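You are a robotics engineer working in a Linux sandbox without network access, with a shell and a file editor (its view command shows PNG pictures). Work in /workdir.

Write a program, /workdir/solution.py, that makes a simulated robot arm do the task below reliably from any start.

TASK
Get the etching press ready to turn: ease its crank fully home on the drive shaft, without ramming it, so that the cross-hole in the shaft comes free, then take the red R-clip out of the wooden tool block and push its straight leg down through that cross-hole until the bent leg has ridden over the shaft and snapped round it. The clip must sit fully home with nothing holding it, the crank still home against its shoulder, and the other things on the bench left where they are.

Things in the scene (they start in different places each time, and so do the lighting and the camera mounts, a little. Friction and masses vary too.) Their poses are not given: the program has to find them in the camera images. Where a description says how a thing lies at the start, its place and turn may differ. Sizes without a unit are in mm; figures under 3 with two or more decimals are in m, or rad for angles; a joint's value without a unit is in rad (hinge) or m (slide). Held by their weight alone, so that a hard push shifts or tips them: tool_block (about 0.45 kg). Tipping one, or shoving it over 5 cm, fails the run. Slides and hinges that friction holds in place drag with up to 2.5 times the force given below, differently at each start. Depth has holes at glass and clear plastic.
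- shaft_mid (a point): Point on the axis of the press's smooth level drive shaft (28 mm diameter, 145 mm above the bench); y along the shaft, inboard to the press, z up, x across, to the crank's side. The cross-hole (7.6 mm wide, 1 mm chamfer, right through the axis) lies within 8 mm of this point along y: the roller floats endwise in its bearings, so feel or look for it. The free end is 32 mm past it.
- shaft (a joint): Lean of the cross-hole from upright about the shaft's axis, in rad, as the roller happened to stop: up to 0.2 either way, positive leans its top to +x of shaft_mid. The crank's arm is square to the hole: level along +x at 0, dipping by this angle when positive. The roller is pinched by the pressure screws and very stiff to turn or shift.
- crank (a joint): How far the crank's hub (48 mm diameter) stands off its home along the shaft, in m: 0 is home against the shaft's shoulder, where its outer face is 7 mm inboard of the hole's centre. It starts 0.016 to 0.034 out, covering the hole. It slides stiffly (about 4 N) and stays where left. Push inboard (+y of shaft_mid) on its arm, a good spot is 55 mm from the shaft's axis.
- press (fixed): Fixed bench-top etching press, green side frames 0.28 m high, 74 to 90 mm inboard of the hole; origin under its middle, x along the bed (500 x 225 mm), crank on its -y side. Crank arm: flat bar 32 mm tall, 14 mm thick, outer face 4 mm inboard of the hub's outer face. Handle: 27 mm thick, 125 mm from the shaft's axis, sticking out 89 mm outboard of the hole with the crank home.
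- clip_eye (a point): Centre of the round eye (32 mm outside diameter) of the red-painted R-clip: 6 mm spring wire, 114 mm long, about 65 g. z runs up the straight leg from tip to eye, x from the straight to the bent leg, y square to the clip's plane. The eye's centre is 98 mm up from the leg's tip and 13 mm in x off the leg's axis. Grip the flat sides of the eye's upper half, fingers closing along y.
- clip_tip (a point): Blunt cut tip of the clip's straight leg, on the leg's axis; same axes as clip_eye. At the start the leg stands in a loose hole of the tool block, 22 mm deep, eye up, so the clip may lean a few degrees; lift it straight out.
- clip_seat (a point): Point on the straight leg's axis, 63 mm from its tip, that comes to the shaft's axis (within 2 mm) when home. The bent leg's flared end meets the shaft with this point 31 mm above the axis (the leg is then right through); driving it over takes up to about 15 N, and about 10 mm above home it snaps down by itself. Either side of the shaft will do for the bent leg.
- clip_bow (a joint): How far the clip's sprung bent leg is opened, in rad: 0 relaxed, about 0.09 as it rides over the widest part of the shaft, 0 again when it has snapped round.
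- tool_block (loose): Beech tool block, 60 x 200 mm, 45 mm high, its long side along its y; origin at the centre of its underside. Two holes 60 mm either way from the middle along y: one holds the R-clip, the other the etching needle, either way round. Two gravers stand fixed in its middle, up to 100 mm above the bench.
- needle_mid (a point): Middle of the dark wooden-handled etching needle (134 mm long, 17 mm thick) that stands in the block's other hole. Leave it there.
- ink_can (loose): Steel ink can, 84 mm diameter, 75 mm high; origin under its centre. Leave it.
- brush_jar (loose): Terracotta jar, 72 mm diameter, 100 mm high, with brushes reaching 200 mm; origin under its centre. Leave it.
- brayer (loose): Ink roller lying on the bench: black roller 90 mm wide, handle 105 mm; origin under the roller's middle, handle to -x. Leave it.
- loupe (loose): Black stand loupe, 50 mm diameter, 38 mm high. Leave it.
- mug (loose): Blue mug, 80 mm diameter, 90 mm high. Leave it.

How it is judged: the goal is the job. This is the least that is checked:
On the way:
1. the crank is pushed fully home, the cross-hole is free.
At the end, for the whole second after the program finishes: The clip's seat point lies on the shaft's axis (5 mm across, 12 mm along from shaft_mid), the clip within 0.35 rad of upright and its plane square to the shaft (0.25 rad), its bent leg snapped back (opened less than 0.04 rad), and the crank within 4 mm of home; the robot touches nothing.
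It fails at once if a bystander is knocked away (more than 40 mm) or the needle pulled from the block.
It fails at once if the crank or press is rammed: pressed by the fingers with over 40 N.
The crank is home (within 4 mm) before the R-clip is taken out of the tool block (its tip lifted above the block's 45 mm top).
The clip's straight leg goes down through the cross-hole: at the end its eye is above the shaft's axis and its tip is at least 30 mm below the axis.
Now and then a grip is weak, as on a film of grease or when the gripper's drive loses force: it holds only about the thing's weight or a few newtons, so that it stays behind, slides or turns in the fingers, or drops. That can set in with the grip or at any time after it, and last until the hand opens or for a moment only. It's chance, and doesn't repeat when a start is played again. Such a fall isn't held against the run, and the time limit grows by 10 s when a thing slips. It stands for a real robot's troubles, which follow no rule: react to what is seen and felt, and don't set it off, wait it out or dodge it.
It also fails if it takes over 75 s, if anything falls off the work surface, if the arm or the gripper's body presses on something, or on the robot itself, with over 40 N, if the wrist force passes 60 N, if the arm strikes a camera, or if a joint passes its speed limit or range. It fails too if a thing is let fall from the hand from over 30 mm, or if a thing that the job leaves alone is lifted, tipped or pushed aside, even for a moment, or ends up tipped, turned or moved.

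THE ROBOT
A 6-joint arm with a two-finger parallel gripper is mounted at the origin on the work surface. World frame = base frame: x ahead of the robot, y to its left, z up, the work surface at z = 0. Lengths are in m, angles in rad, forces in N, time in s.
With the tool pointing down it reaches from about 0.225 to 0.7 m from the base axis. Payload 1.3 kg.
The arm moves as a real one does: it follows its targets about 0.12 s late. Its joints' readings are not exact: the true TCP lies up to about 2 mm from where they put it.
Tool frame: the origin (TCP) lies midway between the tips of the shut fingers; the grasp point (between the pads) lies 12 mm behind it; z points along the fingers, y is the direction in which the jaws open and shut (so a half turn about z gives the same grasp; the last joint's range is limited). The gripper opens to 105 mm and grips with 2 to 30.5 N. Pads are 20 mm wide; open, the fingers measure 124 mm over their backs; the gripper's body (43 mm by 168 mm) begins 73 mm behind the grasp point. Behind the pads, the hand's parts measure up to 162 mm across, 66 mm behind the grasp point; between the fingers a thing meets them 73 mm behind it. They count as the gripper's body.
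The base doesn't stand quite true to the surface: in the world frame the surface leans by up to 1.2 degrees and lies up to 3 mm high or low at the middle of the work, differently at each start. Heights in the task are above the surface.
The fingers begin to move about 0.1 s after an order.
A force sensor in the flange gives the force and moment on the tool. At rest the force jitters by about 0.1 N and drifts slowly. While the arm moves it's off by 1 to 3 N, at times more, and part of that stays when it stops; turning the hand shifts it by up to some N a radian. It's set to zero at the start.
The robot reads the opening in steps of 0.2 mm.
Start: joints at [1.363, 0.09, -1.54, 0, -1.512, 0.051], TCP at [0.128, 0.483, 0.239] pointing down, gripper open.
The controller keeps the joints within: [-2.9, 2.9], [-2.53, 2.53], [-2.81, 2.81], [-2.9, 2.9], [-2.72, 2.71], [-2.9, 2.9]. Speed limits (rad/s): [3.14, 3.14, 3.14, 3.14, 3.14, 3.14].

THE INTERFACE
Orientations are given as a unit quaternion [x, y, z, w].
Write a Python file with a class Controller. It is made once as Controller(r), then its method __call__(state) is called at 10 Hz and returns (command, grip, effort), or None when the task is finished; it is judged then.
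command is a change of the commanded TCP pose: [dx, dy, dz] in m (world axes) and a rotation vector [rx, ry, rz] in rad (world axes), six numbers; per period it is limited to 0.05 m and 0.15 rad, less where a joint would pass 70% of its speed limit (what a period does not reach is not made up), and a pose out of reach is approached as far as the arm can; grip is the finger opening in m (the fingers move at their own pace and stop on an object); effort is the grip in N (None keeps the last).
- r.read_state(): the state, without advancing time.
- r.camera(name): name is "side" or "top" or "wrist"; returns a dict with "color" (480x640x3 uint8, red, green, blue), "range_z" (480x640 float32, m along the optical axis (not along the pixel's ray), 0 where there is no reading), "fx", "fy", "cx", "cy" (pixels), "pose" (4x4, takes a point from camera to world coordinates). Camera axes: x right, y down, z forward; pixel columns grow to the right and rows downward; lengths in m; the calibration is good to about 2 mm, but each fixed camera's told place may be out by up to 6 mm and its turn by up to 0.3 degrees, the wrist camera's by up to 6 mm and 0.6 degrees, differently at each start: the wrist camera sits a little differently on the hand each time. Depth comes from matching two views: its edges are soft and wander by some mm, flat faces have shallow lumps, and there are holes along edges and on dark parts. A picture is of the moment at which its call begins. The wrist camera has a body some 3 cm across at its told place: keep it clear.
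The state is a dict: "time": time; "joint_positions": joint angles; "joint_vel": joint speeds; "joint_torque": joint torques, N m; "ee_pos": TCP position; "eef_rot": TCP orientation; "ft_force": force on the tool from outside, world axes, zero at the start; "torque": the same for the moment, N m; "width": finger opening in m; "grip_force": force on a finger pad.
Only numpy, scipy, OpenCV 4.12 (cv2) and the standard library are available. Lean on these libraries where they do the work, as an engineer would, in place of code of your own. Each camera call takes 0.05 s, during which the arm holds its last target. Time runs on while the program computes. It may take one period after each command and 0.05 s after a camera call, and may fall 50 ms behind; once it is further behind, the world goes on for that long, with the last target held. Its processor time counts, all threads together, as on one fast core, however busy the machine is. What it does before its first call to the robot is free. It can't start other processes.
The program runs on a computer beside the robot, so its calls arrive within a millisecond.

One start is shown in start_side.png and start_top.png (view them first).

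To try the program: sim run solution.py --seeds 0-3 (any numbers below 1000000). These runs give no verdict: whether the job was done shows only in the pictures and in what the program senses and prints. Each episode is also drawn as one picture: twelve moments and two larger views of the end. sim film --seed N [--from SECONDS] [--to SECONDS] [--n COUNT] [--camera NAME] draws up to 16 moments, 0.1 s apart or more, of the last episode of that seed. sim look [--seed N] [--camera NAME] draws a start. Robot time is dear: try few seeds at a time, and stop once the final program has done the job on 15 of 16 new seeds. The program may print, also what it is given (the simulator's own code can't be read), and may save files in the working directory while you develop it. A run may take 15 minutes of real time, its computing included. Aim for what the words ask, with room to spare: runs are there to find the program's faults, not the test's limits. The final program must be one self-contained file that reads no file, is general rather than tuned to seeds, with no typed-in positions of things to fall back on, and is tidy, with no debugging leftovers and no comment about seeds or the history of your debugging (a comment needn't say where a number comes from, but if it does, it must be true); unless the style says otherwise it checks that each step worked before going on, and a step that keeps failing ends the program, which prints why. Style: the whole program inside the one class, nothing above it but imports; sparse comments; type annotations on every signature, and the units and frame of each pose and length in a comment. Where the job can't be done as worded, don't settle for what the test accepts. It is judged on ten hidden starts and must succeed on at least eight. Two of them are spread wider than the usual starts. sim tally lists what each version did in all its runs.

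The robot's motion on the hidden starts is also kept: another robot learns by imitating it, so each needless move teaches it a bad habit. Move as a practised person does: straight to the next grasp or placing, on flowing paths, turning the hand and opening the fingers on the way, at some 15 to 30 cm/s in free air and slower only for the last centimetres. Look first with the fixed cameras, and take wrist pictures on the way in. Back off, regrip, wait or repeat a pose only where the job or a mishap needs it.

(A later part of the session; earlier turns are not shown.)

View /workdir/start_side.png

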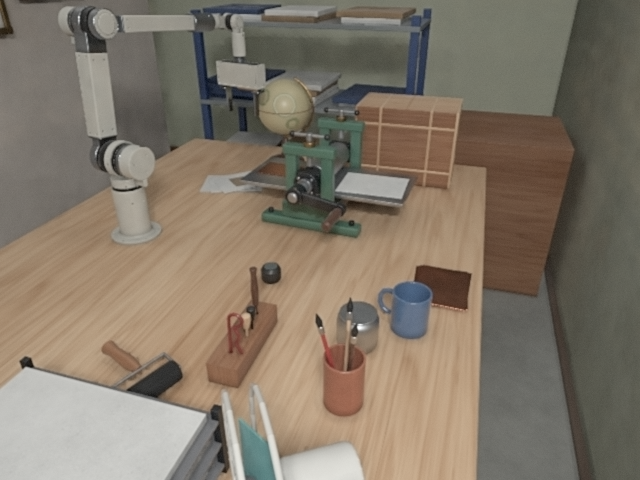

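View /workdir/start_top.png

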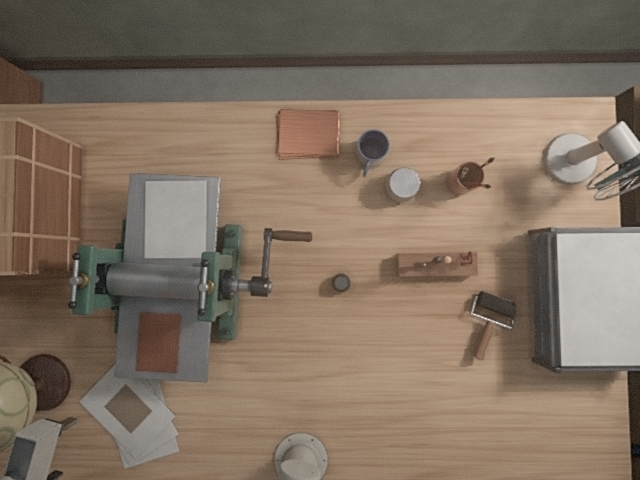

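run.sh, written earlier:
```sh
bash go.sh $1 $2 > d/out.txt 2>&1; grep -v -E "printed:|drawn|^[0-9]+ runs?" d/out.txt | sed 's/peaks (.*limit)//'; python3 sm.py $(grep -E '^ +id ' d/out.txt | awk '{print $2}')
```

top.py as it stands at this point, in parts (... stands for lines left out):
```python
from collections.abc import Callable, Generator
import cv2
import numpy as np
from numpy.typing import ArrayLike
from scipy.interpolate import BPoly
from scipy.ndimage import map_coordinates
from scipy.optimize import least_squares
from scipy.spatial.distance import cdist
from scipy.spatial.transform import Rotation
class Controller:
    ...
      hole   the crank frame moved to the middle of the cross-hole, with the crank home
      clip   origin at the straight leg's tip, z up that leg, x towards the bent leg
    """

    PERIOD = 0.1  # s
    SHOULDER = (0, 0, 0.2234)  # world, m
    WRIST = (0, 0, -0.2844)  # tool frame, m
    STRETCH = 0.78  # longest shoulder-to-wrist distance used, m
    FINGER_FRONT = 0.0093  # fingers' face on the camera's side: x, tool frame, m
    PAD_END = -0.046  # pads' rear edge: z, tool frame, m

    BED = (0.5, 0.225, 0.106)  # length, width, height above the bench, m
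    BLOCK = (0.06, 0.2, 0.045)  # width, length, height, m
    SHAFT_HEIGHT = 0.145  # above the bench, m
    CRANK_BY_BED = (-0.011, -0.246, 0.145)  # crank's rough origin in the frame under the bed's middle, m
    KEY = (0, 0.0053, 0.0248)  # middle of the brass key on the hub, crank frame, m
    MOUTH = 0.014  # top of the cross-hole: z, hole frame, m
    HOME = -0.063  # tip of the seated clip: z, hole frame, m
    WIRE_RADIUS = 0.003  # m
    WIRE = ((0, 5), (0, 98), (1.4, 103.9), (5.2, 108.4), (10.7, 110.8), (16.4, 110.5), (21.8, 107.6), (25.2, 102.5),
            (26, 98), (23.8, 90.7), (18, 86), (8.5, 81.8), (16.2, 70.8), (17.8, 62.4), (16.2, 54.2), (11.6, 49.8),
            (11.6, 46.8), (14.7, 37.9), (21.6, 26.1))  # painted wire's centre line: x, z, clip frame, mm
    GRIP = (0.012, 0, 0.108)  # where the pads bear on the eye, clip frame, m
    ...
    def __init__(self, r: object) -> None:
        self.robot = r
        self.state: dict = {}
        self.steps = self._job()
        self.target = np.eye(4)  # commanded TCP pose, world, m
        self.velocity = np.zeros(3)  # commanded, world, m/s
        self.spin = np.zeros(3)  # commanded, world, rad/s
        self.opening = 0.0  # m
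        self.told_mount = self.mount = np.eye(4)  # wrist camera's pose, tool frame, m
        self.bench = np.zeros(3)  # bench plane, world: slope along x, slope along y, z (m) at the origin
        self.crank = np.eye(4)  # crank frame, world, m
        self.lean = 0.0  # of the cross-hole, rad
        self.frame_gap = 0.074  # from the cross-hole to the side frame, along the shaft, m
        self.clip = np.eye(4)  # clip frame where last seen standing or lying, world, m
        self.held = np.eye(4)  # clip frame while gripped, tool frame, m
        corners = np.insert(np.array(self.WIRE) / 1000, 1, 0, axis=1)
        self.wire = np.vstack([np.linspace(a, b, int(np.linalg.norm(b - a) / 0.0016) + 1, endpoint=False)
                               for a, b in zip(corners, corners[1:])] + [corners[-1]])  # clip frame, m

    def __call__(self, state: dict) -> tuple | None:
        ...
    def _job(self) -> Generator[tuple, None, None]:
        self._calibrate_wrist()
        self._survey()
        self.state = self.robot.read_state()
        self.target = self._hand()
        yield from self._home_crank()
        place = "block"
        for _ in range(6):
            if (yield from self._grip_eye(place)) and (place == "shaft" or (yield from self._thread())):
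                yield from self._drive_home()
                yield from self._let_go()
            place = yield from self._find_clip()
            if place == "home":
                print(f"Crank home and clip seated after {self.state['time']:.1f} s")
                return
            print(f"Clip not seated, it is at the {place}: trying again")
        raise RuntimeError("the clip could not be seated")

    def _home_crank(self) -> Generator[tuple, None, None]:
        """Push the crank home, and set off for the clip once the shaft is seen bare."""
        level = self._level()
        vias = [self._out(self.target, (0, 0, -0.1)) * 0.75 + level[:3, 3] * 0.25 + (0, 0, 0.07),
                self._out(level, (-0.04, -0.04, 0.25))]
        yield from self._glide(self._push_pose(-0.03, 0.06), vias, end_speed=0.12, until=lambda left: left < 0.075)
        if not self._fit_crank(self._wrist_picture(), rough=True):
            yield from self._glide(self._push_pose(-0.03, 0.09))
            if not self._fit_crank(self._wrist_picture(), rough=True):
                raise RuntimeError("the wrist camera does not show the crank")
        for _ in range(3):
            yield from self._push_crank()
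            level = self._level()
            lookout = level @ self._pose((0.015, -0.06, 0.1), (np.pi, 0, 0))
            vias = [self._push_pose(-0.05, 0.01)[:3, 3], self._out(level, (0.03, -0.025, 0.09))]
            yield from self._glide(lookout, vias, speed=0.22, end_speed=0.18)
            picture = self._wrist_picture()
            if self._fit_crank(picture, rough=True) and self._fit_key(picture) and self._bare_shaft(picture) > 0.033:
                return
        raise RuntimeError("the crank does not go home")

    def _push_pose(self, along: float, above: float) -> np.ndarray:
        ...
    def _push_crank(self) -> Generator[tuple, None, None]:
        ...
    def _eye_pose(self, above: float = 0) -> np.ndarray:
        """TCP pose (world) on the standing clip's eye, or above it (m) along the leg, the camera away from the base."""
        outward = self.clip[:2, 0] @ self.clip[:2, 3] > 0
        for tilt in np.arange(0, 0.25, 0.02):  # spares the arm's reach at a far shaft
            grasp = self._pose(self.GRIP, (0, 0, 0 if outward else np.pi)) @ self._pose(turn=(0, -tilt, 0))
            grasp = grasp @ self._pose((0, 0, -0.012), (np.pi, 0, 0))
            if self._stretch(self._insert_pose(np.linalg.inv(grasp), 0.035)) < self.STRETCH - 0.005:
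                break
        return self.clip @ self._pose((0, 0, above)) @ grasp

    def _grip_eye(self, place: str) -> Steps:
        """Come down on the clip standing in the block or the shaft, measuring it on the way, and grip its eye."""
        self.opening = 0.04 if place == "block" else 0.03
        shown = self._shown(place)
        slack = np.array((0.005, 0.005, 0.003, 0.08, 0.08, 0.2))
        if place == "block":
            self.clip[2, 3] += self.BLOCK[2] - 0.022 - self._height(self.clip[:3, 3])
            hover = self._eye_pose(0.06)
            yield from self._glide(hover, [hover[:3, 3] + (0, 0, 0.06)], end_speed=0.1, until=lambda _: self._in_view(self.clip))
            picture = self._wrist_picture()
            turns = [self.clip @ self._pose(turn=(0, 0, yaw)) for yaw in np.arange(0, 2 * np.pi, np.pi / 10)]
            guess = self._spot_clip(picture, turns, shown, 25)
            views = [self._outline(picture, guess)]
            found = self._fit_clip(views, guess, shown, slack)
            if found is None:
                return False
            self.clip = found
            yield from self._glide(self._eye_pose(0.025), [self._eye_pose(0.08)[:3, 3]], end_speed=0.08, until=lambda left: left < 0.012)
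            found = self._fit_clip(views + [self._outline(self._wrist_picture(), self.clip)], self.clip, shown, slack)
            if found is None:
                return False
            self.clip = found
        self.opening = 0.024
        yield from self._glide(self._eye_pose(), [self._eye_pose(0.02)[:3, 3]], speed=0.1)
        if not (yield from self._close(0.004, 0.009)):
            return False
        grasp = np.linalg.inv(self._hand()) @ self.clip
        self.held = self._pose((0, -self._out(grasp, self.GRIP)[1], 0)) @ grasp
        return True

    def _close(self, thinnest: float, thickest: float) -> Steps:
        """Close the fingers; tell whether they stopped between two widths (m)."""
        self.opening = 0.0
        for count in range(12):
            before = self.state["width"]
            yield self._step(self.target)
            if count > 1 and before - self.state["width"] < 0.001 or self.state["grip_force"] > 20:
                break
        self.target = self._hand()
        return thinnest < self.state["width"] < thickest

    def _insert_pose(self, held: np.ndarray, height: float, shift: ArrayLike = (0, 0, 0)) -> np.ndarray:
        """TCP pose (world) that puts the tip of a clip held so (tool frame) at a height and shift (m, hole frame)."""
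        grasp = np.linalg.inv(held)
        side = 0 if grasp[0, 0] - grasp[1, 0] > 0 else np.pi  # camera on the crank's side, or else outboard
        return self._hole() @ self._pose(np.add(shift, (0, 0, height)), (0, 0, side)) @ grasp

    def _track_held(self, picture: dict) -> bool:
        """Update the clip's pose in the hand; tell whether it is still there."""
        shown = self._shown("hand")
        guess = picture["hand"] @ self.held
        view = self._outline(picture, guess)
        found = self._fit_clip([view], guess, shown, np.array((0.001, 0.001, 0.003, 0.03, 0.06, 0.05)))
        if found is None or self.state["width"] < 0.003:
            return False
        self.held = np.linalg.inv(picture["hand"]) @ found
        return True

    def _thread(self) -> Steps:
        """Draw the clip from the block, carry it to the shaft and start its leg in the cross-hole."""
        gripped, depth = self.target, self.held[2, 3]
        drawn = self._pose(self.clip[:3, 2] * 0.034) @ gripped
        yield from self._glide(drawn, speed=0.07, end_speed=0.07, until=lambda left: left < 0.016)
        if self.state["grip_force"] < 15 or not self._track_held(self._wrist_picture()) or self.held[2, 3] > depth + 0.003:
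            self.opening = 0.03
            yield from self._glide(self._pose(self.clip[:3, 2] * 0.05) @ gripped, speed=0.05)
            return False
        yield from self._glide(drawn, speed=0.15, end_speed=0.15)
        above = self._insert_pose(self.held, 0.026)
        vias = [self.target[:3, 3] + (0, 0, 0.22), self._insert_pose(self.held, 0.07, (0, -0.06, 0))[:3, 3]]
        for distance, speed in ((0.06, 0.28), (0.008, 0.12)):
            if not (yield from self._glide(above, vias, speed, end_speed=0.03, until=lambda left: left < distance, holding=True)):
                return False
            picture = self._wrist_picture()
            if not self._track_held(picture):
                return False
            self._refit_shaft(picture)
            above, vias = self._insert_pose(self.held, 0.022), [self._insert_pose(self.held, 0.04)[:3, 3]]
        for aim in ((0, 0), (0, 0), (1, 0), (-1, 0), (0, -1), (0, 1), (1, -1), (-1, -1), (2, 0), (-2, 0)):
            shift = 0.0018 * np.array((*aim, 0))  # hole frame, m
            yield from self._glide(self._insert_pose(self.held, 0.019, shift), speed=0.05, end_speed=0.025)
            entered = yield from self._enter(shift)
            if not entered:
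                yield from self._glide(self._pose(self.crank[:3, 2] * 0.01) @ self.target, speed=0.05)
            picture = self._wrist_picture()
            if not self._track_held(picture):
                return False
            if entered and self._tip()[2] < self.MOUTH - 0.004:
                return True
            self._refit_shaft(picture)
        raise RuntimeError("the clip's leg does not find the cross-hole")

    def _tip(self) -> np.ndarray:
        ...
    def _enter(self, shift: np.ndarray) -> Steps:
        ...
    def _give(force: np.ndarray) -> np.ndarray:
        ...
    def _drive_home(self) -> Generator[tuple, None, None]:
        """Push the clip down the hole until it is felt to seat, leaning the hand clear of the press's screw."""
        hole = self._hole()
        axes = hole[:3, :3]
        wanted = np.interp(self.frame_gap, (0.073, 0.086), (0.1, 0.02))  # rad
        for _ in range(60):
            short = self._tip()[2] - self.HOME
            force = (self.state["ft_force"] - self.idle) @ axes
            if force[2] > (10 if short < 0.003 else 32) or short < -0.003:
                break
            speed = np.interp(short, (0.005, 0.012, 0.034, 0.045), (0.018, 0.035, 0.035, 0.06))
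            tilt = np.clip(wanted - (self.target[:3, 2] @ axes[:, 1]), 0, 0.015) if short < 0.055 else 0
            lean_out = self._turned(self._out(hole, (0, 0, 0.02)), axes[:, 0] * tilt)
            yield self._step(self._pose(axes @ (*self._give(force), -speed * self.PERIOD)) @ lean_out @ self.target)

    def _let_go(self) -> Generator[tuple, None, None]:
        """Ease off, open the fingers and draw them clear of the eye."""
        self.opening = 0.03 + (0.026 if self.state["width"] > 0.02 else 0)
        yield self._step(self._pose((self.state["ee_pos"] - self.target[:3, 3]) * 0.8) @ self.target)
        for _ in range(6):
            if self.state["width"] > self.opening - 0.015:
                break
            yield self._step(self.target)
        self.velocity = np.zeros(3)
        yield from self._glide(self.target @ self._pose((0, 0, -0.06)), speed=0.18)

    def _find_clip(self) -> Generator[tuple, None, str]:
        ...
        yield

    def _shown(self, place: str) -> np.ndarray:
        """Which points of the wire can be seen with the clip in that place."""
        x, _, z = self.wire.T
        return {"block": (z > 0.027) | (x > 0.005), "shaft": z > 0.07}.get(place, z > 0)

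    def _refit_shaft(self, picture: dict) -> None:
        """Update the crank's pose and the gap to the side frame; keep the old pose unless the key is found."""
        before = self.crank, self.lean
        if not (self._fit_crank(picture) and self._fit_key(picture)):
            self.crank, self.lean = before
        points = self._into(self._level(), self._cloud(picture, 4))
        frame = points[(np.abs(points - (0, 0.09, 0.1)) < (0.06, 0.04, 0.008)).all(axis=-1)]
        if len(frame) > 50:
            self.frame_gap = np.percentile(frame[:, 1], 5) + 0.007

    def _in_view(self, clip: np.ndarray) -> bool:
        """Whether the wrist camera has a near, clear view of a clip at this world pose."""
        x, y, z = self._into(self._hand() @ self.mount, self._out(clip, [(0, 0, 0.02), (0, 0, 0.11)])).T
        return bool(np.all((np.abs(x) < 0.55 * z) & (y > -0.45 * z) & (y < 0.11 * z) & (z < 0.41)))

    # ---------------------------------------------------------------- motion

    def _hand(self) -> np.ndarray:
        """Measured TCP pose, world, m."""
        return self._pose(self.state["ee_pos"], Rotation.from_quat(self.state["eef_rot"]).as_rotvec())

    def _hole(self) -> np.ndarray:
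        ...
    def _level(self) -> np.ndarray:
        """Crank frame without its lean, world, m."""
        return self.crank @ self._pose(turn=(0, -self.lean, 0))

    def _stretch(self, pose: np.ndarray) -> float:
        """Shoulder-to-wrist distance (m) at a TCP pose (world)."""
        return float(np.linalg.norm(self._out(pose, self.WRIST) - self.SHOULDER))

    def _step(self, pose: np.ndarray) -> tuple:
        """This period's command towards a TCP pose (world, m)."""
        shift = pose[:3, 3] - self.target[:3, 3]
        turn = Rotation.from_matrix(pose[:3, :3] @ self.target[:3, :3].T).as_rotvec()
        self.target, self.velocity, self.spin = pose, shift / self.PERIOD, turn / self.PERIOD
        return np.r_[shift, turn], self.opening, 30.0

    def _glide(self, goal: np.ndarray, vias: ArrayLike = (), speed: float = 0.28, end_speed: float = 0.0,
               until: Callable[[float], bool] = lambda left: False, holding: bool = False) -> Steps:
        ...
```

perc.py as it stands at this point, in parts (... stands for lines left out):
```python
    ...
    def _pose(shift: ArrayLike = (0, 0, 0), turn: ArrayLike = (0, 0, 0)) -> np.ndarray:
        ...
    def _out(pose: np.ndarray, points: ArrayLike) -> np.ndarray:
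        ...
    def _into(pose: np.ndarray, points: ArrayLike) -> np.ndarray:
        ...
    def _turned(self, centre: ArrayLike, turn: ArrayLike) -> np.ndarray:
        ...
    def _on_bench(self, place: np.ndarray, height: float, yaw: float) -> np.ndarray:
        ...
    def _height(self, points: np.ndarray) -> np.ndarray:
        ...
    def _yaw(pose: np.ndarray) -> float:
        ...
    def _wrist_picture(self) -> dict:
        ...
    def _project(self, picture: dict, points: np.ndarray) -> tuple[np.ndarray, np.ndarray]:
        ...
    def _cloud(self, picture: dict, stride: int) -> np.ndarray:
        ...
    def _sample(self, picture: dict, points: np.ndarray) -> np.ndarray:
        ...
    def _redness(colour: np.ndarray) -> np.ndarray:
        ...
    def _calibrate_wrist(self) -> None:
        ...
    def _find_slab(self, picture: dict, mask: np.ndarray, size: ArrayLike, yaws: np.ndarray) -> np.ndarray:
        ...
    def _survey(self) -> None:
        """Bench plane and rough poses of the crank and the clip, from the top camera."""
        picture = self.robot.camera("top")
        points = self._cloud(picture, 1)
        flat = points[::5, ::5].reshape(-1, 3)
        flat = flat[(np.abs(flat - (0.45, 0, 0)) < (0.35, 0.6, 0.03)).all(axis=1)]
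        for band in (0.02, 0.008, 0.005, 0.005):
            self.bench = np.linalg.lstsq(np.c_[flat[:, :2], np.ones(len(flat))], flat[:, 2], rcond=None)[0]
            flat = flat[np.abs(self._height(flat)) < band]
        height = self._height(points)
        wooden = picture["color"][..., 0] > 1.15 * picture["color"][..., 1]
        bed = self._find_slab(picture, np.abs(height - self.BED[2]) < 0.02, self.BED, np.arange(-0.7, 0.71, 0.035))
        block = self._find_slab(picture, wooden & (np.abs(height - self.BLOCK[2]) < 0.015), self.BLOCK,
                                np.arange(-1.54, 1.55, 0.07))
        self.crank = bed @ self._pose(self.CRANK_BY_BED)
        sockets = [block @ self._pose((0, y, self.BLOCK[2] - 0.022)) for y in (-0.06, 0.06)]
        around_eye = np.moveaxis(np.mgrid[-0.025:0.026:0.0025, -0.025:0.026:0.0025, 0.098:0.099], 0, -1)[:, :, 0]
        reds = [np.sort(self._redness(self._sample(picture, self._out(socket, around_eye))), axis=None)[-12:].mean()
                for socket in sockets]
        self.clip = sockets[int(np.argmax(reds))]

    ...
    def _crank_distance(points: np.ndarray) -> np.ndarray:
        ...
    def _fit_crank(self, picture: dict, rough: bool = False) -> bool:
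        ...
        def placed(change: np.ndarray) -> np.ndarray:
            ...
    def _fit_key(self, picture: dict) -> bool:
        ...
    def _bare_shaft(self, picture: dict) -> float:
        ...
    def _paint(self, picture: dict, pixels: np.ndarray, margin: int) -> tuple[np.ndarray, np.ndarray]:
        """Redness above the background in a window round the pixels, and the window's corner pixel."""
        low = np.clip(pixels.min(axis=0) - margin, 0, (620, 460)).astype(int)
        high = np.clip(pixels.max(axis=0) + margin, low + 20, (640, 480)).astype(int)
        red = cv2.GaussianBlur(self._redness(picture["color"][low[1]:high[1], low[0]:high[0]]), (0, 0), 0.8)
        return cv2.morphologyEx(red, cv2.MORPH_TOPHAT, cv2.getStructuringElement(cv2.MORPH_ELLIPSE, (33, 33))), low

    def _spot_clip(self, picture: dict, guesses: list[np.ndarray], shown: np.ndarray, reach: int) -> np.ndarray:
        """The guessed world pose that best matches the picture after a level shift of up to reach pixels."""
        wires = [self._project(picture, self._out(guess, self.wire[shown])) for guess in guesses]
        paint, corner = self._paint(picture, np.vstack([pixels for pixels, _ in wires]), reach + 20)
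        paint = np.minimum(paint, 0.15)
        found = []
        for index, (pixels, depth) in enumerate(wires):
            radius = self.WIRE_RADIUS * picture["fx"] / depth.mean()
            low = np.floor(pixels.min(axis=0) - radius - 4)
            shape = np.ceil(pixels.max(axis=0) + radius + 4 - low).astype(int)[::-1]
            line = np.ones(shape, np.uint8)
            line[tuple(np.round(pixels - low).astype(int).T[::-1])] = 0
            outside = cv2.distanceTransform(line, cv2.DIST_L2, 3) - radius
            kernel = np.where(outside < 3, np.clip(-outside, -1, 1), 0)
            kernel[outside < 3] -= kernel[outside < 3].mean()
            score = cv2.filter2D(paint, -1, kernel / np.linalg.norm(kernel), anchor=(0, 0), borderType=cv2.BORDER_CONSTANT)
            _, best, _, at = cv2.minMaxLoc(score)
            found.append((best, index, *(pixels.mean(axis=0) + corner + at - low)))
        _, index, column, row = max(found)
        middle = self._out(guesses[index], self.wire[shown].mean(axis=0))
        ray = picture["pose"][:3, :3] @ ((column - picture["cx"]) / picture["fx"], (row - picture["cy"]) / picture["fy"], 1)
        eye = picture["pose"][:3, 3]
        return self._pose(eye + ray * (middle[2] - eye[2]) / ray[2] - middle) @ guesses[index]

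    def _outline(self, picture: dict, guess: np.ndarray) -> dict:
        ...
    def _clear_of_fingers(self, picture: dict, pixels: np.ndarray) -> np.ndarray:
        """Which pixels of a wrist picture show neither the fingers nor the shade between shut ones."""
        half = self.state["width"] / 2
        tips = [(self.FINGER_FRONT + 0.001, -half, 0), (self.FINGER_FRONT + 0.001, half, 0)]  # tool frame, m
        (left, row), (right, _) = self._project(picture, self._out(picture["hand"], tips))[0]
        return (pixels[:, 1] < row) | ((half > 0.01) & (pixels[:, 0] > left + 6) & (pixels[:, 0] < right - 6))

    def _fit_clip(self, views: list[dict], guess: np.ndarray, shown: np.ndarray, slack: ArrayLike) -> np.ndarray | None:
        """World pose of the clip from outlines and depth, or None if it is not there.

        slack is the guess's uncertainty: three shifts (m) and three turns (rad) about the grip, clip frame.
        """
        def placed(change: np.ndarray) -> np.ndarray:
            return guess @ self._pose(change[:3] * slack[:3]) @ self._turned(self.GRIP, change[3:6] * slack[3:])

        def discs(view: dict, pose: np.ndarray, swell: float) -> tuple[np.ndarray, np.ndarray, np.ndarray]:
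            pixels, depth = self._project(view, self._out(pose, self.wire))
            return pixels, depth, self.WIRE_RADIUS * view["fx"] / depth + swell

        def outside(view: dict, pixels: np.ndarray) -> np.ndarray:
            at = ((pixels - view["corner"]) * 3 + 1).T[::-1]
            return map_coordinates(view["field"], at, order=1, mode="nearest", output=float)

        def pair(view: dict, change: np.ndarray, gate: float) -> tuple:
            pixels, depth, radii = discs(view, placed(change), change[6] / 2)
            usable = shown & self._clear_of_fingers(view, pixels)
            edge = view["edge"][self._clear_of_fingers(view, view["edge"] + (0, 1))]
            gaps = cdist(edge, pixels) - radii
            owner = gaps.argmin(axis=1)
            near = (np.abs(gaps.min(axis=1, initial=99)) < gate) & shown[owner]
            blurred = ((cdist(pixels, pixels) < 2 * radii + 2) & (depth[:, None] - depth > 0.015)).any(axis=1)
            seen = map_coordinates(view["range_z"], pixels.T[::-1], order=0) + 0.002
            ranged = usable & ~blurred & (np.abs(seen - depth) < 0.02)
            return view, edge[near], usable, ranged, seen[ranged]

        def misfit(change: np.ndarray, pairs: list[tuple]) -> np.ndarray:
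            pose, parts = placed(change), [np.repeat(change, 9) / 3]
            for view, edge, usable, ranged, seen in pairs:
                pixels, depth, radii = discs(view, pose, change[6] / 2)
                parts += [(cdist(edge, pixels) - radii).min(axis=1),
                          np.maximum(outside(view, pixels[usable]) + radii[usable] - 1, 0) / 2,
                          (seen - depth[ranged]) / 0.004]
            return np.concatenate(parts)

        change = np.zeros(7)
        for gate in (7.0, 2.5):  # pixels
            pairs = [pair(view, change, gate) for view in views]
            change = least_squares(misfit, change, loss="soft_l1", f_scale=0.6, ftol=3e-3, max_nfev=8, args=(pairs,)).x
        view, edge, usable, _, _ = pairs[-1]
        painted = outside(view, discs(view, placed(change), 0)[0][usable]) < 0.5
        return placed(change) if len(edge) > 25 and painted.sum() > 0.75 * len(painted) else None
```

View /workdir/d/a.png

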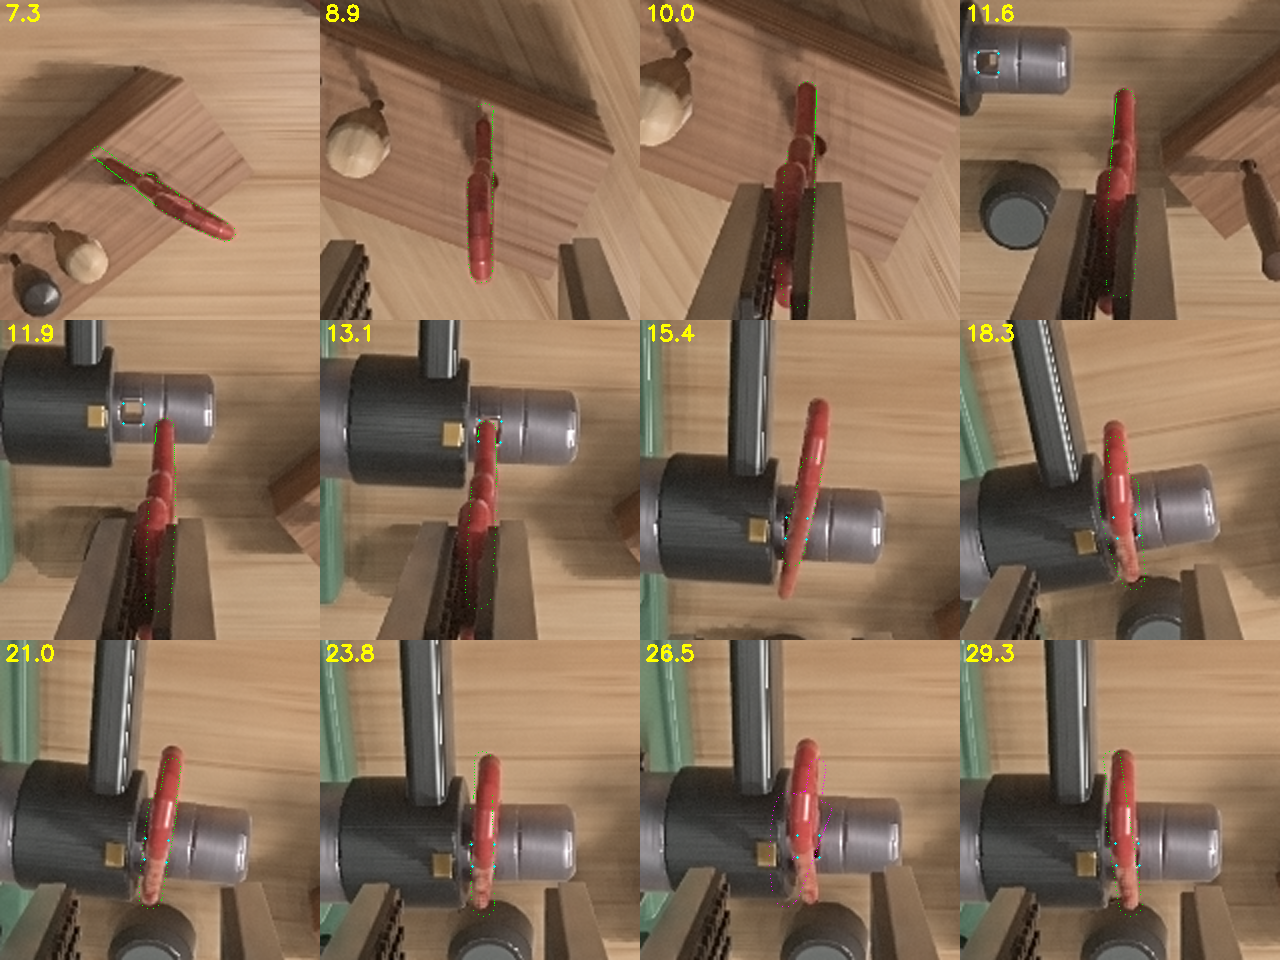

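```bash
cd /workdir; cat > ed.py <<'E'
class Ed:
    def __init__(s,f): s.f=f;s.s=open(f).read()
    def rep(s,a,b):
        assert s.s.count(a)==1,(s.s.count(a),a)
        s.s=s.s.replace(a,b)
    def between(s,a,b,new):
        i=s.s.index(a);j=s.s.index(b,i);s.s=s.s[:i]+new+s.s[j:]
    def save(s): open(s.f,'w').write(s.s)
E
python3 - <<'E'
from ed import Ed
t=Ed('top.py');p=Ed('perc.py')
t.rep('''    STRETCH = 0.78''','''    UPPER_ARM, FOREARM = 0.3287, 0.4705  # m
    STRETCH = 0.78''')
t.rep('''        self.clip = np.eye(4)  # clip frame where''','''        self.socket = np.eye(4)  # foot of the clip's hole in the block, y towards the block's near end, world, m
        self.clutter = np.zeros((0, 3))  # points on the things on the bench: world x, y and height above it, m
        self.idle = np.zeros(3)  # force reading just before the clip meets the shaft, world, N
        self.clip = np.eye(4)  # clip frame where''')
t.between("        for _ in range(6):\n            if (yield from self._grip_eye","    def _home_crank",'''        for _ in range(7):
            if place == "shaft":
                threaded = yield from self._regrip()
            else:
                taken = yield from (self._take_from_block() if place == "block" else self._take_from_bench())
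                threaded = taken and (yield from self._thread())
            if threaded:
                yield from self._drive_home()
                yield from self._let_go(0.06)
            place = yield from self._find_clip()
            if place == "home":
                print(f"Crank home and clip seated after {self.state['time']:.1f} s")
                return
            print(f"{self.state['time']:.1f} s: the clip is not seated but at the {place}; taking it again")
        raise RuntimeError("the clip could not be seated")

''')
t.rep('''the camera away from the base."""
        outward = self.clip[:2, 0] @ self.clip[:2, 3] > 0''','''the camera on the crank's side."""
        outward = self.clip[:3, 0] @ self.crank[:3, 0] > 0''')
t.between("    def _grip_eye","    def _close",'''    def _take_from_block(self) -> Steps:
        """Measure the clip on the way in, grip its eye and draw it out of the block."""
        self.opening = 0.04
        shown = (self.wire[:, 2] > 0.027) | (self.wire[:, 0] > 0.005)
        slack = np.array((0.005, 0.005, 0.003, 0.08, 0.08, 0.2))
        hover = self._eye_pose(0.06)
        yield from self._glide(hover, [hover[:3, 3] + (0, 0, 0.06)], end_speed=0.1, until=lambda _: self._socket_in_view())
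        picture = self._wrist_picture()
        self._fit_socket(picture)
        turns = [self.socket @ self._pose(turn=(0, 0, yaw)) for yaw in np.arange(0, 2 * np.pi, np.pi / 10)]
        guess = self._spot_clip(picture, turns, shown, 0.007)
        views = [self._outline(picture, guess)]
        if (found := self._fit_clip(views, guess, shown, slack)) is None:
            yield from self._glide(hover)
            return False
        self.clip = found
        yield from self._glide(self._eye_pose(0.025), [self._eye_pose(0.08)[:3, 3]], end_speed=0.08, until=lambda left: left < 0.012)
        views.append(self._outline(self._wrist_picture(), self.clip))
        if (found := self._fit_clip(views, self.clip, shown, slack)) is None:
            return False
        self.clip = found
        if not (yield from self._grip_eye()):
            return False
        depth = self.held[2, 3]
        drawn = self._pose(self.clip[:3, 2] * 0.034) @ self.target
        yield from self._glide(drawn, speed=0.07, end_speed=0.07, until=lambda left: left < 0.016)
        if self.state["grip_force"] < 15 or not self._track_held(self._wrist_picture()) or self.held[2, 3] > depth + 0.0035:
            yield from self._let_go(0.03)
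            return False
        return (yield from self._glide(drawn, speed=0.15, end_speed=0.15, holding=True))

    def _grip_eye(self) -> Steps:
        """Come down on the standing clip and grip the flat sides of its eye."""
        self.opening = 0.024
        yield from self._glide(self._eye_pose(), [self._eye_pose(0.02)[:3, 3]], speed=0.1)
        if (yield from self._close(0.004, 0.009)):
            return True
        yield from self._let_go(0.05)
        return False

    def _regrip(self) -> Steps:
        """Grip the clip that stands unseated in the cross-hole and square it to the shaft."""
        self.opening = 0.024
        yield from self._glide(self._eye_pose(0.03), speed=0.15, end_speed=0.08)
        self.idle = self.state["ft_force"]
        if not (yield from self._grip_eye()):
            return False
        return (yield from self._glide(self._insert_pose(self.held, self._tip()[2] + 0.002), speed=0.05))

''')
t.rep('''        self.target = self._hand()
        return thinnest''','''        self.target = self._hand()
        held = np.linalg.inv(self.target) @ self.clip
        self.held = self._pose((0, -self._out(held, self.GRIP)[1], 0)) @ held
        return thinnest''')
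t.rep('''        side = 0 if grasp[0, 0] - grasp[1, 0] > 0 else np.pi  # camera on the crank's side, or else outboard
''','''        side = 0 if grasp[0, 0] + grasp[1, 2] > 0 else np.pi  # camera on the crank's side, or else hand outboard
''')
t.between("    def _track_held","        above = self._insert_pose(self.held, 0.026)",'''    def _track_held(self, picture: dict) -> bool:
        """Update the clip's pose in the hand; tell whether it is still there."""
        if self.state["width"] < 0.003:
            return False
        by_rim = self.state["width"] > 0.012
        slack = np.array((0.002, 0.002, 0.003, 0.2, 0.05, 0.05) if by_rim else (0.001, 0.001, 0.003, 0.03, 0.06, 0.05))
        guess = picture["hand"] @ self.held
        view = self._outline(picture, guess)
        for _ in range(3):
            if (found := self._fit_clip([view], guess, self.wire[:, 2] > 0, slack, (25, 2.5))) is None:
                return False
            moved, guess = np.linalg.norm(found[:3, 3] - guess[:3, 3]), found
            if moved < 0.003:
                break
        self.held = np.linalg.inv(picture["hand"]) @ guess
        return True

    def _thread(self) -> Steps:
        """Carry the clip to the shaft and start its leg in the cross-hole."""
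''')
t.rep('''        vias = [self.target[:3, 3] + (0, 0, 0.22), self''','''        vias = [(*self.target[:2, 3], 0.38), self''')
t.rep("for _ in range(60):\n            short","peak = 0.0\n        for _ in range(60):\n            short")
t.rep('''            if force[2] > (10 if short < 0.003 else 32) or short < -0.003:
                break''','''            peak = max(peak, force[2])
            sliding = short < -0.003 or (short < 0.016 and peak < 4 and began > 0.025)
            if sliding or force[2] > (9 if short < 0.004 else 28):
                break''')
t.rep("        peak = 0.0\n","        peak, began = 0.0, self._tip()[2] - self.HOME\n")
t.between("    def _let_go","    def _refit_shaft",'''    def _let_go(self, retreat: float) -> Generator[tuple, None, None]:
        """Ease off, open the fingers and draw them back by a distance (m)."""
        width = self.state["width"]
        self.opening = 0.03 if width < 0.012 else width + 0.012
        yield self._step(self._pose((self.state["ee_pos"] - self.target[:3, 3]) * 0.8) @ self.target)
        for _ in range(6):
            if self.state["width"] > width + 0.008:
                break
            yield self._step(self.target)
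        self.velocity = np.zeros(3)
        yield from self._glide(self.target @ self._pose((0, 0, -retreat)), speed=0.18)

    # ---------------------------------------------------------------- after a slip

    def _find_clip(self) -> Generator[tuple, None, str]:
        """Look where the clip is: "home", "shaft" (in the hole, not seated), "block" or "bench" (lying anywhere)."""
        if self.opening == 0 and self.state["width"] > 0.003:
            raise RuntimeError("the clip is in the hand but cannot be made out")
        if self.opening == 0:
            self.opening = 0.05
            yield from self._glide(self._pose(self.velocity * 0.15 + (0, 0, 0.03)) @ self.target, speed=0.06)
        if place := self._sight_clip(self._wrist_picture()):
            return place
        spots = [self.target[:3, 3], self._hole()[:3, 3] - 0.04 * self.crank[:3, 1], self.socket[:3, 3]]
        for index in range(6):
            if index == 3:
                yield from self._swing(self._overlook(np.array((0.2, -0.2)), 0.3))
                spots += self._red_blobs(self.robot.camera("top"), 0.04)[:3]
            if index < len(spots):
                yield from self._swing(self._overlook(spots[index]))
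                if place := self._sight_clip(self._wrist_picture()):
                    return place
        raise RuntimeError("the clip is nowhere to be seen")

    def _overlook(self, spot: np.ndarray, lowest: float = 0.14) -> np.ndarray:
        """TCP pose (world) for looking down on a spot (world, m), at least so high (m) and clear of the clutter."""
        heading = np.arctan2(spot[1], spot[0])
        place = np.clip(np.hypot(*spot[:2]) - 0.02, 0.26, 0.66) * np.array((np.cos(heading), np.sin(heading)))
        near = np.linalg.norm(self.clutter[:, :2] - place, axis=1) < 0.12
        return self._on_bench(place, self.clutter[near, 2].max(initial=lowest - 0.04) + 0.04, heading) @ self._pose(turn=(np.pi, 0, 0))

    def _sight_clip(self, picture: dict) -> str | None:
        """Where this wrist picture shows the clip, if it does; notes its pose."""
        red = self._cloud(picture, 1)[self._redness(picture["color"]) > 0.16]
        red = red[self._into(picture["hand"], red)[:, 2] > 0.004]
        hole = self._hole()
        x, y, z = self._into(hole, red).T
        eye = (np.hypot(x, y) < 0.032) & (z > 0.03) & (z < 0.135)
        if eye.sum() > 60:
            top = np.percentile(z[eye], 90)
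            eye &= z > top - 0.012
            heading = np.arctan2(y[eye].mean(), x[eye].mean())
            self.clip = hole @ self._pose((0, 0, top - 0.113), (0, 0, heading))
            print("seat", top - .05, heading, eye.sum())
            return "home" if top - 0.113 < self.HOME + 0.005 else "shaft"
        x, y, z = self._into(self.socket, red).T
        if np.sum((np.hypot(x, y) < 0.035) & (z > 0.095) & (z < 0.125)) > 40:
            return "block"
        for blob in self._red_blobs(picture, 0.07)[:4]:
            if self._fit_lying(picture, blob):
                return "bench"
        return None

    def _fit_lying(self, picture: dict, spot: np.ndarray) -> bool:
        """Fit the clip to the red thing lying at a spot (world, m); tell whether it is the clip."""
        red = self._cloud(picture, 1)[self._redness(picture["color"]) > 0.13]
        red = red[np.linalg.norm(red - spot, axis=1) < 0.07]
        if len(red) < 100:
            return False
        plane = self._on_bench(spot, self.WIRE_RADIUS, 0)
        if np.percentile(self._height(red), 85) > 0.011:
            normal = np.linalg.svd(red - red.mean(axis=0), full_matrices=False)[2][2]
            plane = self._pose(red.mean(axis=0), Rotation.align_vectors([normal], [(0, 0, 1)])[0].as_rotvec())
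        centred = self._pose(-self.wire.mean(axis=0))
        guesses = [plane @ self._pose(turn=(0, 0, yaw)) @ self._pose(turn=(face, 0, 0)) @ centred
                   for yaw in np.arange(0, 2 * np.pi, np.pi / 18) for face in (np.pi / 2, -np.pi / 2)]
        shown = self.wire[:, 2] > 0
        guess = self._spot_clip(picture, guesses, shown, 0.03)
        found = self._fit_clip([self._outline(picture, guess)], guess, shown, np.array((0.005, 0.003, 0.005, 0.05, 0.15, 0.05)))
        if found is not None:
            self.clip = found
        return found is not None

    def _rim_grasp(self, clip: np.ndarray, height: float, tilt: float, swivel: float = 0) -> np.ndarray:
        """TCP pose (world) across the rim of a lying clip (world pose).

        The fingers' lowest corner comes to a height (m) up its leg; the hand tilts (rad) towards the eye,
        with the camera towards the tip unless swivelled (rad).
        """
        up = np.sign(clip[2, 1])
        flat = np.array(((0, -up, 0, self._span(height) / 2), (0, 0, -up, 0), (-1, 0, 0, height), (0, 0, 0, 1)))
        flat[:3, 1] = np.cross(flat[:3, 2], flat[:3, 0])
        corner = self._pose((0.01 * np.sign(tilt), 0, 0), (0, 0, swivel))
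        return clip @ flat @ self._pose((0, 0, 0.002), (0, tilt, 0)) @ corner

    def _span(self, height: float) -> float:
        """Distance (m) between the clip's two legs at a height (m) up the straight one."""
        return float(self.wire[np.abs(self.wire[:, 2] - height) < 0.008, 0].max())

    def _fits(self, pose: np.ndarray, opening: float, near: np.ndarray) -> bool:
        """Whether the arm reaches a TCP pose (world), its hand clear of the clutter and of near points (world, m)."""
        roll, bend, twist = self._wrist_angles(pose)
        if not (0.3 < self._stretch(pose) < self.STRETCH and abs(roll) < 2.2 and 0.4 < bend < 2.4 and abs(twist) < 2.55):
            return False
        x, y, z = self._into(pose, near).T
        fingers = (np.abs(x) < 0.013) & (np.abs(y) < opening / 2 + 0.011 - 0.1 * z) & (z < 0.003)
        corners = self._out(pose, [(x, y, -0.08) for x in (-0.03, 0.03) for y in (-0.09, 0.09)])
        lift = np.outer(self.clutter[:, :2] @ self.bench[:2] + self.bench[2], (0, 0, 1))
        x, y, z = self._into(pose, np.vstack([near, self.clutter + lift])).T
        body = (np.abs(x) < 0.032) & (np.abs(y) < 0.094) & (z < -0.07)
        wrist = (x > -0.055) & (x < 0.1) & (np.abs(y) < 0.055) & (z < -0.118)
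        return fingers.sum() < 4 and np.sum(body | wrist) < 4 and self._height(corners).min() > 0.01

    def _take_from_bench(self) -> Steps:
        """Pick up the fallen clip so that it can be stood up, first moving it to open ground if need be."""
        self.opening = 0.05
        yield from self._swing(self._overlook(self._out(self.clip, self.wire.mean(axis=0))))
        picture = self._wrist_picture()
        if self._sight_clip(picture) != "bench":
            return False
        near = self._cloud(picture, 3).reshape(-1, 3)
        near = near[(self._into(picture["hand"], near)[:, 2] > 0.01) & (np.linalg.norm(near - self.clip[:3, 3], axis=1) < 0.3)]
        local = self._into(self.clip, near)
        near = near[(local[:, 1] * np.sign(self.clip[2, 1]) > 0.003) & (cdist(local, self.wire[::3]).min(axis=1) > 0.009)]
        grasps = [(0.098, tilt, 0) for tilt in (0.8, 0.65, 0.95)]
        grasps += [(height, tilt, swivel) for tilt in (0, 0.4, -0.4, 0.8, -0.8) for height in (0.062, 0.098, 0.01) for swivel in (0, np.pi)]
        for index, grasp in enumerate(grasps):
            self.opening = self._span(grasp[0]) + 0.018
            if self._fits(self._rim_grasp(self.clip, *grasp), self.opening, near):
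                break
        else:
            raise RuntimeError("the clip lies where the fingers cannot get at it")
        yield from self._swing(self._rim_grasp(self.clip, *grasp) @ self._pose((0, 0, -0.035)))
        slack = np.array((0.004, 0.002, 0.004, 0.03, 0.05, 0.03))
        found = self._fit_clip([self._outline(self._wrist_picture(), self.clip)], self.clip, self.wire[:, 2] > 0, slack)
        self.clip = self.clip if found is None else found
        yield from self._touch_down(self._rim_grasp(self.clip, *grasp))
        width = self._span(grasp[0]) + 2 * self.WIRE_RADIUS
        if not (yield from self._close(max(width - 0.008, 0.004), width + 0.004)):
            yield from self._let_go(0.08)
            return False
        if not (yield from self._glide(self.target @ self._pose((0, 0, -0.08)), speed=0.15, end_speed=0.1, holding=True)):
            return False
        self._track_held(self._wrist_picture())
        if index < 3:
            return (yield from self._swing(self._insert_pose(self.held, 0.08, (0, -0.08, 0)), holding=True))
        laid = self._open_ground() @ np.linalg.inv(self.held)
        if (yield from self._swing(self._pose((0, 0, 0.03)) @ laid, holding=True)):
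            yield from self._touch_down(laid)
            yield from self._let_go(0.08)
        return False

    def _open_ground(self) -> np.ndarray:
        """World pose at which to lay the held clip so that the tilted hand can take it."""
        lying = self._pose(turn=(np.pi / 2 * np.sign(self.clip[2, 1]), 0, 0)) @ self._pose(-self.wire.mean(axis=0))
        places = np.mgrid[0.2:0.6:0.04, -0.45:0.1:0.04].reshape(2, -1).T  # world x, y, m
        places = places[cdist(places, self.clutter[:, :2]).min(axis=1) > 0.09]
        for place in places[np.argsort(np.linalg.norm(places - self.clip[:2, 3], axis=1))]:
            for yaw in (0, 0.5, -0.5, 1, -1, np.pi, 2.6, -2.6):
                clip = self._on_bench(place, self.WIRE_RADIUS, yaw) @ lying
                hands = (clip @ np.linalg.inv(self.held), self._rim_grasp(clip, 0.098, 0.8))
                if all(self._fits(hand, 0.05, np.zeros((0, 3))) for hand in hands):
                    return clip
        raise RuntimeError("there is no open ground for the clip")

    def _touch_down(self, pose: np.ndarray) -> Generator[tuple, None, None]:
        """Lower the hand towards a TCP pose (world, m) until it is felt to touch, then ease off."""
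        yield from self._glide(self._pose((0, 0, 0.005)) @ pose, speed=0.08, end_speed=0.015)
        yield self._step(self._pose((0, 0, -0.001)) @ self.target)
        idle = self.state["ft_force"]
        while self.state["ft_force"][2] - idle[2] < 2.5 and self.state["ee_pos"][2] > pose[2, 3] - 0.005:
            yield self._step(self._pose((0, 0, -0.001)) @ self.target)
        yield self._step(self._pose((0, 0, 0.002)) @ self.target)

    def _swing(self, goal: np.ndarray, holding: bool = False) -> Steps:
        """Go over the clutter to a TCP pose (world, m), turning the hand the way its last joint allows."""
        start = self.target
        twists = [self._wrist_angles(pose)[2] for pose in (start, goal)]
        middle = (start[:3, 3] + goal[:3, 3]) / 2
        near = np.linalg.norm(self.clutter[:, :2] - middle[:2], axis=1) < np.linalg.norm(middle - goal[:3, 3]) + 0.1
        middle[2] = max(middle[2], min(0.31, self.clutter[near, 2].max(initial=0.05) + (0.13 if holding else 0.04)))
        vias = [(*start[:2, 3], middle[2]), self._out(goal, (0, 0, -0.07))]
        if abs(twists[0] - twists[1]) > 2:
            between = self._on_bench(middle, middle[2], np.arctan2(middle[1], middle[0]) - np.mean(twists)) @ self._pose(turn=(np.pi, 0, 0))
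            if not (yield from self._glide(between, vias[:1], end_speed=0.08, holding=holding)):
                return False
            vias = vias[1:]
        else:
            vias[1:1] = [middle, (*vias[1][:2], middle[2])]
        if not (yield from self._glide(goal, vias, holding=holding)):
            return False
        for _ in range(2):
            yield self._step(self.target)
        self.target = self._hand()
        return True

''')
t.between("    def _in_view","    # ---------------------------------------------------------------- motion",'''    def _socket_in_view(self) -> bool:
        """Whether the wrist camera has a near, clear view of the clip's place in the block."""
        x, y, z = self._into(self._hand() @ self.mount, self._out(self.socket, [(0, 0, 0.02), (0, 0, 0.11)])).T
        return bool(np.all((np.abs(x) < 0.55 * z) & (y > -0.45 * z) & (y < 0.09 * z) & (z < 0.41)))

''')
t.rep('''    def _step(self''','''    def _wrist_angles(self, pose: np.ndarray) -> np.ndarray:
        """Rough roll, bend and twist (rad) of the last three joints at a TCP pose (world, m)."""
        x, y, z = self._out(pose, self.WRIST) - self.SHOULDER
        stretch = self._stretch(pose)
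        cosine = (stretch ** 2 + self.FOREARM ** 2 - self.UPPER_ARM ** 2) / (2 * stretch * self.FOREARM)
        forearm = Rotation.from_euler("ZY", (np.arctan2(y, x), np.arctan2(np.hypot(x, y), z) + np.arccos(np.clip(cosine, -1, 1))))
        return (forearm.inv() * Rotation.from_matrix(pose[:3, :3] * (-1, -1, 1))).as_euler("ZYZ")

    def _step(self''')
t.save()
p.rep('''        sockets = [block @ self._pose((0, y, self.BLOCK[2] - 0.022)) for y in (-0.06, 0.06)]''','''        sockets = [block @ self._pose(turn=(0, 0, yaw)) @ self._pose((0, 0.06, self.BLOCK[2] - 0.022)) for yaw in (0, np.pi)]''')
p.rep('''        self.clip = sockets[int(np.argmax(reds))]
''','''        self.clip = self.socket = sockets[int(np.argmax(reds))]
        things = np.dstack([points[..., :2], height])[::2, ::2].reshape(-1, 3)
        things = things[(np.abs(things - (0.55, -0.15, 0.165)) < (0.42, 0.55, 0.15)).all(axis=1)]
        self.clutter = things[(np.linalg.norm(things[:, :2] - self.socket[:2, 3], axis=1) > 0.035) | (things[:, 2] < 0.055)]

    def _fit_socket(self, picture: dict) -> None:
        """Settle the place of the clip's hole by the edges of the block's top."""
        self.socket = self._pose((0, 0, self.BLOCK[2] - 0.022 - self._height(self.socket[:3, 3]))) @ self.socket
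        points = self._into(self.socket, self._cloud(picture, 3))
        points = points[(np.abs(points - (0, 0.01, 0.022)) < (0.045, 0.05, 0.009)).all(axis=-1)]
        if len(points) < 100:
            return
        top = np.median(points[:, 2])
        x, y, _ = points[np.abs(points[:, 2] - top) < 0.002].T
        shift = np.percentile(x, (3, 97)).mean(), np.percentile(y, 98) - 0.037, top - 0.022
        self.socket = self.socket @ self._pose(np.clip(shift, -0.018, 0.018))
''')
p.rep('''shown: np.ndarray, reach: int) -> np.ndarray:
        """The guessed world pose that best matches the picture after a level shift of up to reach pixels."""''','''shown: np.ndarray, reach: float) -> np.ndarray:
        """The guessed world pose that best matches the picture after a level shift within a reach (m)."""''')
p.rep('''        paint, corner = self._paint(picture, np.vstack([pixels for pixels, _ in wires]), reach + 20)
        paint = np.minimum(paint, 0.15)
''','''        margin = int(reach * picture["fx"] / wires[0][1].mean())
        paint, corner = self._paint(picture, np.vstack([pixels for pixels, _ in wires]), margin + 20)
        paint = np.minimum(paint, 0.15).astype(np.float32)
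''')
p.between("            score = cv2.filter2D(paint","        _, index, column, row",'''            middle = low - corner + (shape[::-1] - 1) / 2
            window = cv2.getRectSubPix(paint, tuple(int(n) for n in shape[::-1] + 2 * margin), tuple(middle))
            score = cv2.matchTemplate(window, (kernel / np.linalg.norm(kernel)).astype(np.float32), cv2.TM_CCORR)
            _, best, _, at = cv2.minMaxLoc(score)
            found.append((best, index, *(pixels.mean(axis=0) + at - margin)))
''')
p.rep('''    def _spot_clip(''','''    def _red_blobs(self, picture: dict, least: float) -> list[np.ndarray]:
        """Middles (world, m) of the thin, low things at least so red and about the clip's size, reddest first."""
        paint, _ = self._paint(picture, np.array(((0, 0), (640, 480))), 0)
        count, labels, stats, _ = cv2.connectedComponentsWithStats(cv2.dilate((paint > least).astype(np.uint8), np.ones((3, 3))))
        cloud = self._cloud(picture, 1)
        blobs = []
        for label in np.flatnonzero(stats[:, cv2.CC_STAT_AREA] > 60)[1:]:
            inside = (labels == label) & (picture["range_z"] > 0)
            if inside.sum() < 30:
                continue
            middle = np.median(cloud[inside], axis=0)
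            size = np.hypot(*stats[label, 2:4]) * np.median(picture["range_z"][inside]) / picture["fx"]
            if 0.04 < size < 0.19 and -0.02 < self._height(middle) < 0.1 and np.hypot(*middle[:2]) < 0.8:
                blobs.append((np.minimum(paint[inside], 0.15).sum(), middle))
        return [middle for _, middle in sorted(blobs, key=lambda blob: -blob[0])]

    def _spot_clip(''')
p.rep("shown: np.ndarray, slack: ArrayLike) -> np.ndarray | None:","shown: np.ndarray, slack: np.ndarray,\n                  gates: tuple[float, ...] = (7, 2.5)) -> np.ndarray | None:")
p.rep("about the grip, clip frame.\n","about the grip, clip frame.\n        Each round of the fit uses the outline within one of the gates (pixels).\n")
p.rep("for gate in (7.0, 2.5):  # pixels","for gate in gates:")
p.save()
E
bash run.sh 4;bash run.sh 1-2
```

```text
seed 4: ran (16.85 s, 0.2 s of it while the program computed)
  : {'wrist_N': 16.09, 'joint_speed': 0.48}
    seat -0.001045521196024364 -0.10293629252573373 430
    Crank home and clip seated after 15.5 s
    id 51203
51203 lean 0.16 gap 85 r 0.61  crank [ 3.4 12.5  2.7] enter [0.6 1.3 0.8] _home [ 4.6  1.5 14.4] grip 30.0 fails 0 / 6
seed 1: ran (15.17 s, 0.22 s of it while the program computed)
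  : {'wrist_N': 18.47, 'joint_speed': 0.3}
    seat -0.0001069295131048073 -0.11361736904891101 391
    Crank home and clip seated after 13.8 s
    id 51701
seed 2: ran (16.97 s, 0.22 s of it while the program computed)
  : {'wrist_N': 16.81, 'joint_speed': 0.3}
    seat -0.0002703867462077805 -0.12012988585129514 399
    Crank home and clip seated after 15.6 s
    id 50297
51701 lean -0.03 gap 83 r 0.50  crank [ 3.9 12.9  8.7] enter [0.9 0.7 0.9] _home [ 4.   1.  13.7] grip 29.9 fails 0 / 6
50297 lean 0.19 gap 81 r 0.63  crank [ 4.4 13.6  2.5] enter [1.  0.8 1.2] _home [ 3.6  3.4 13.7] grip 30.0 fails 0 / 6
```

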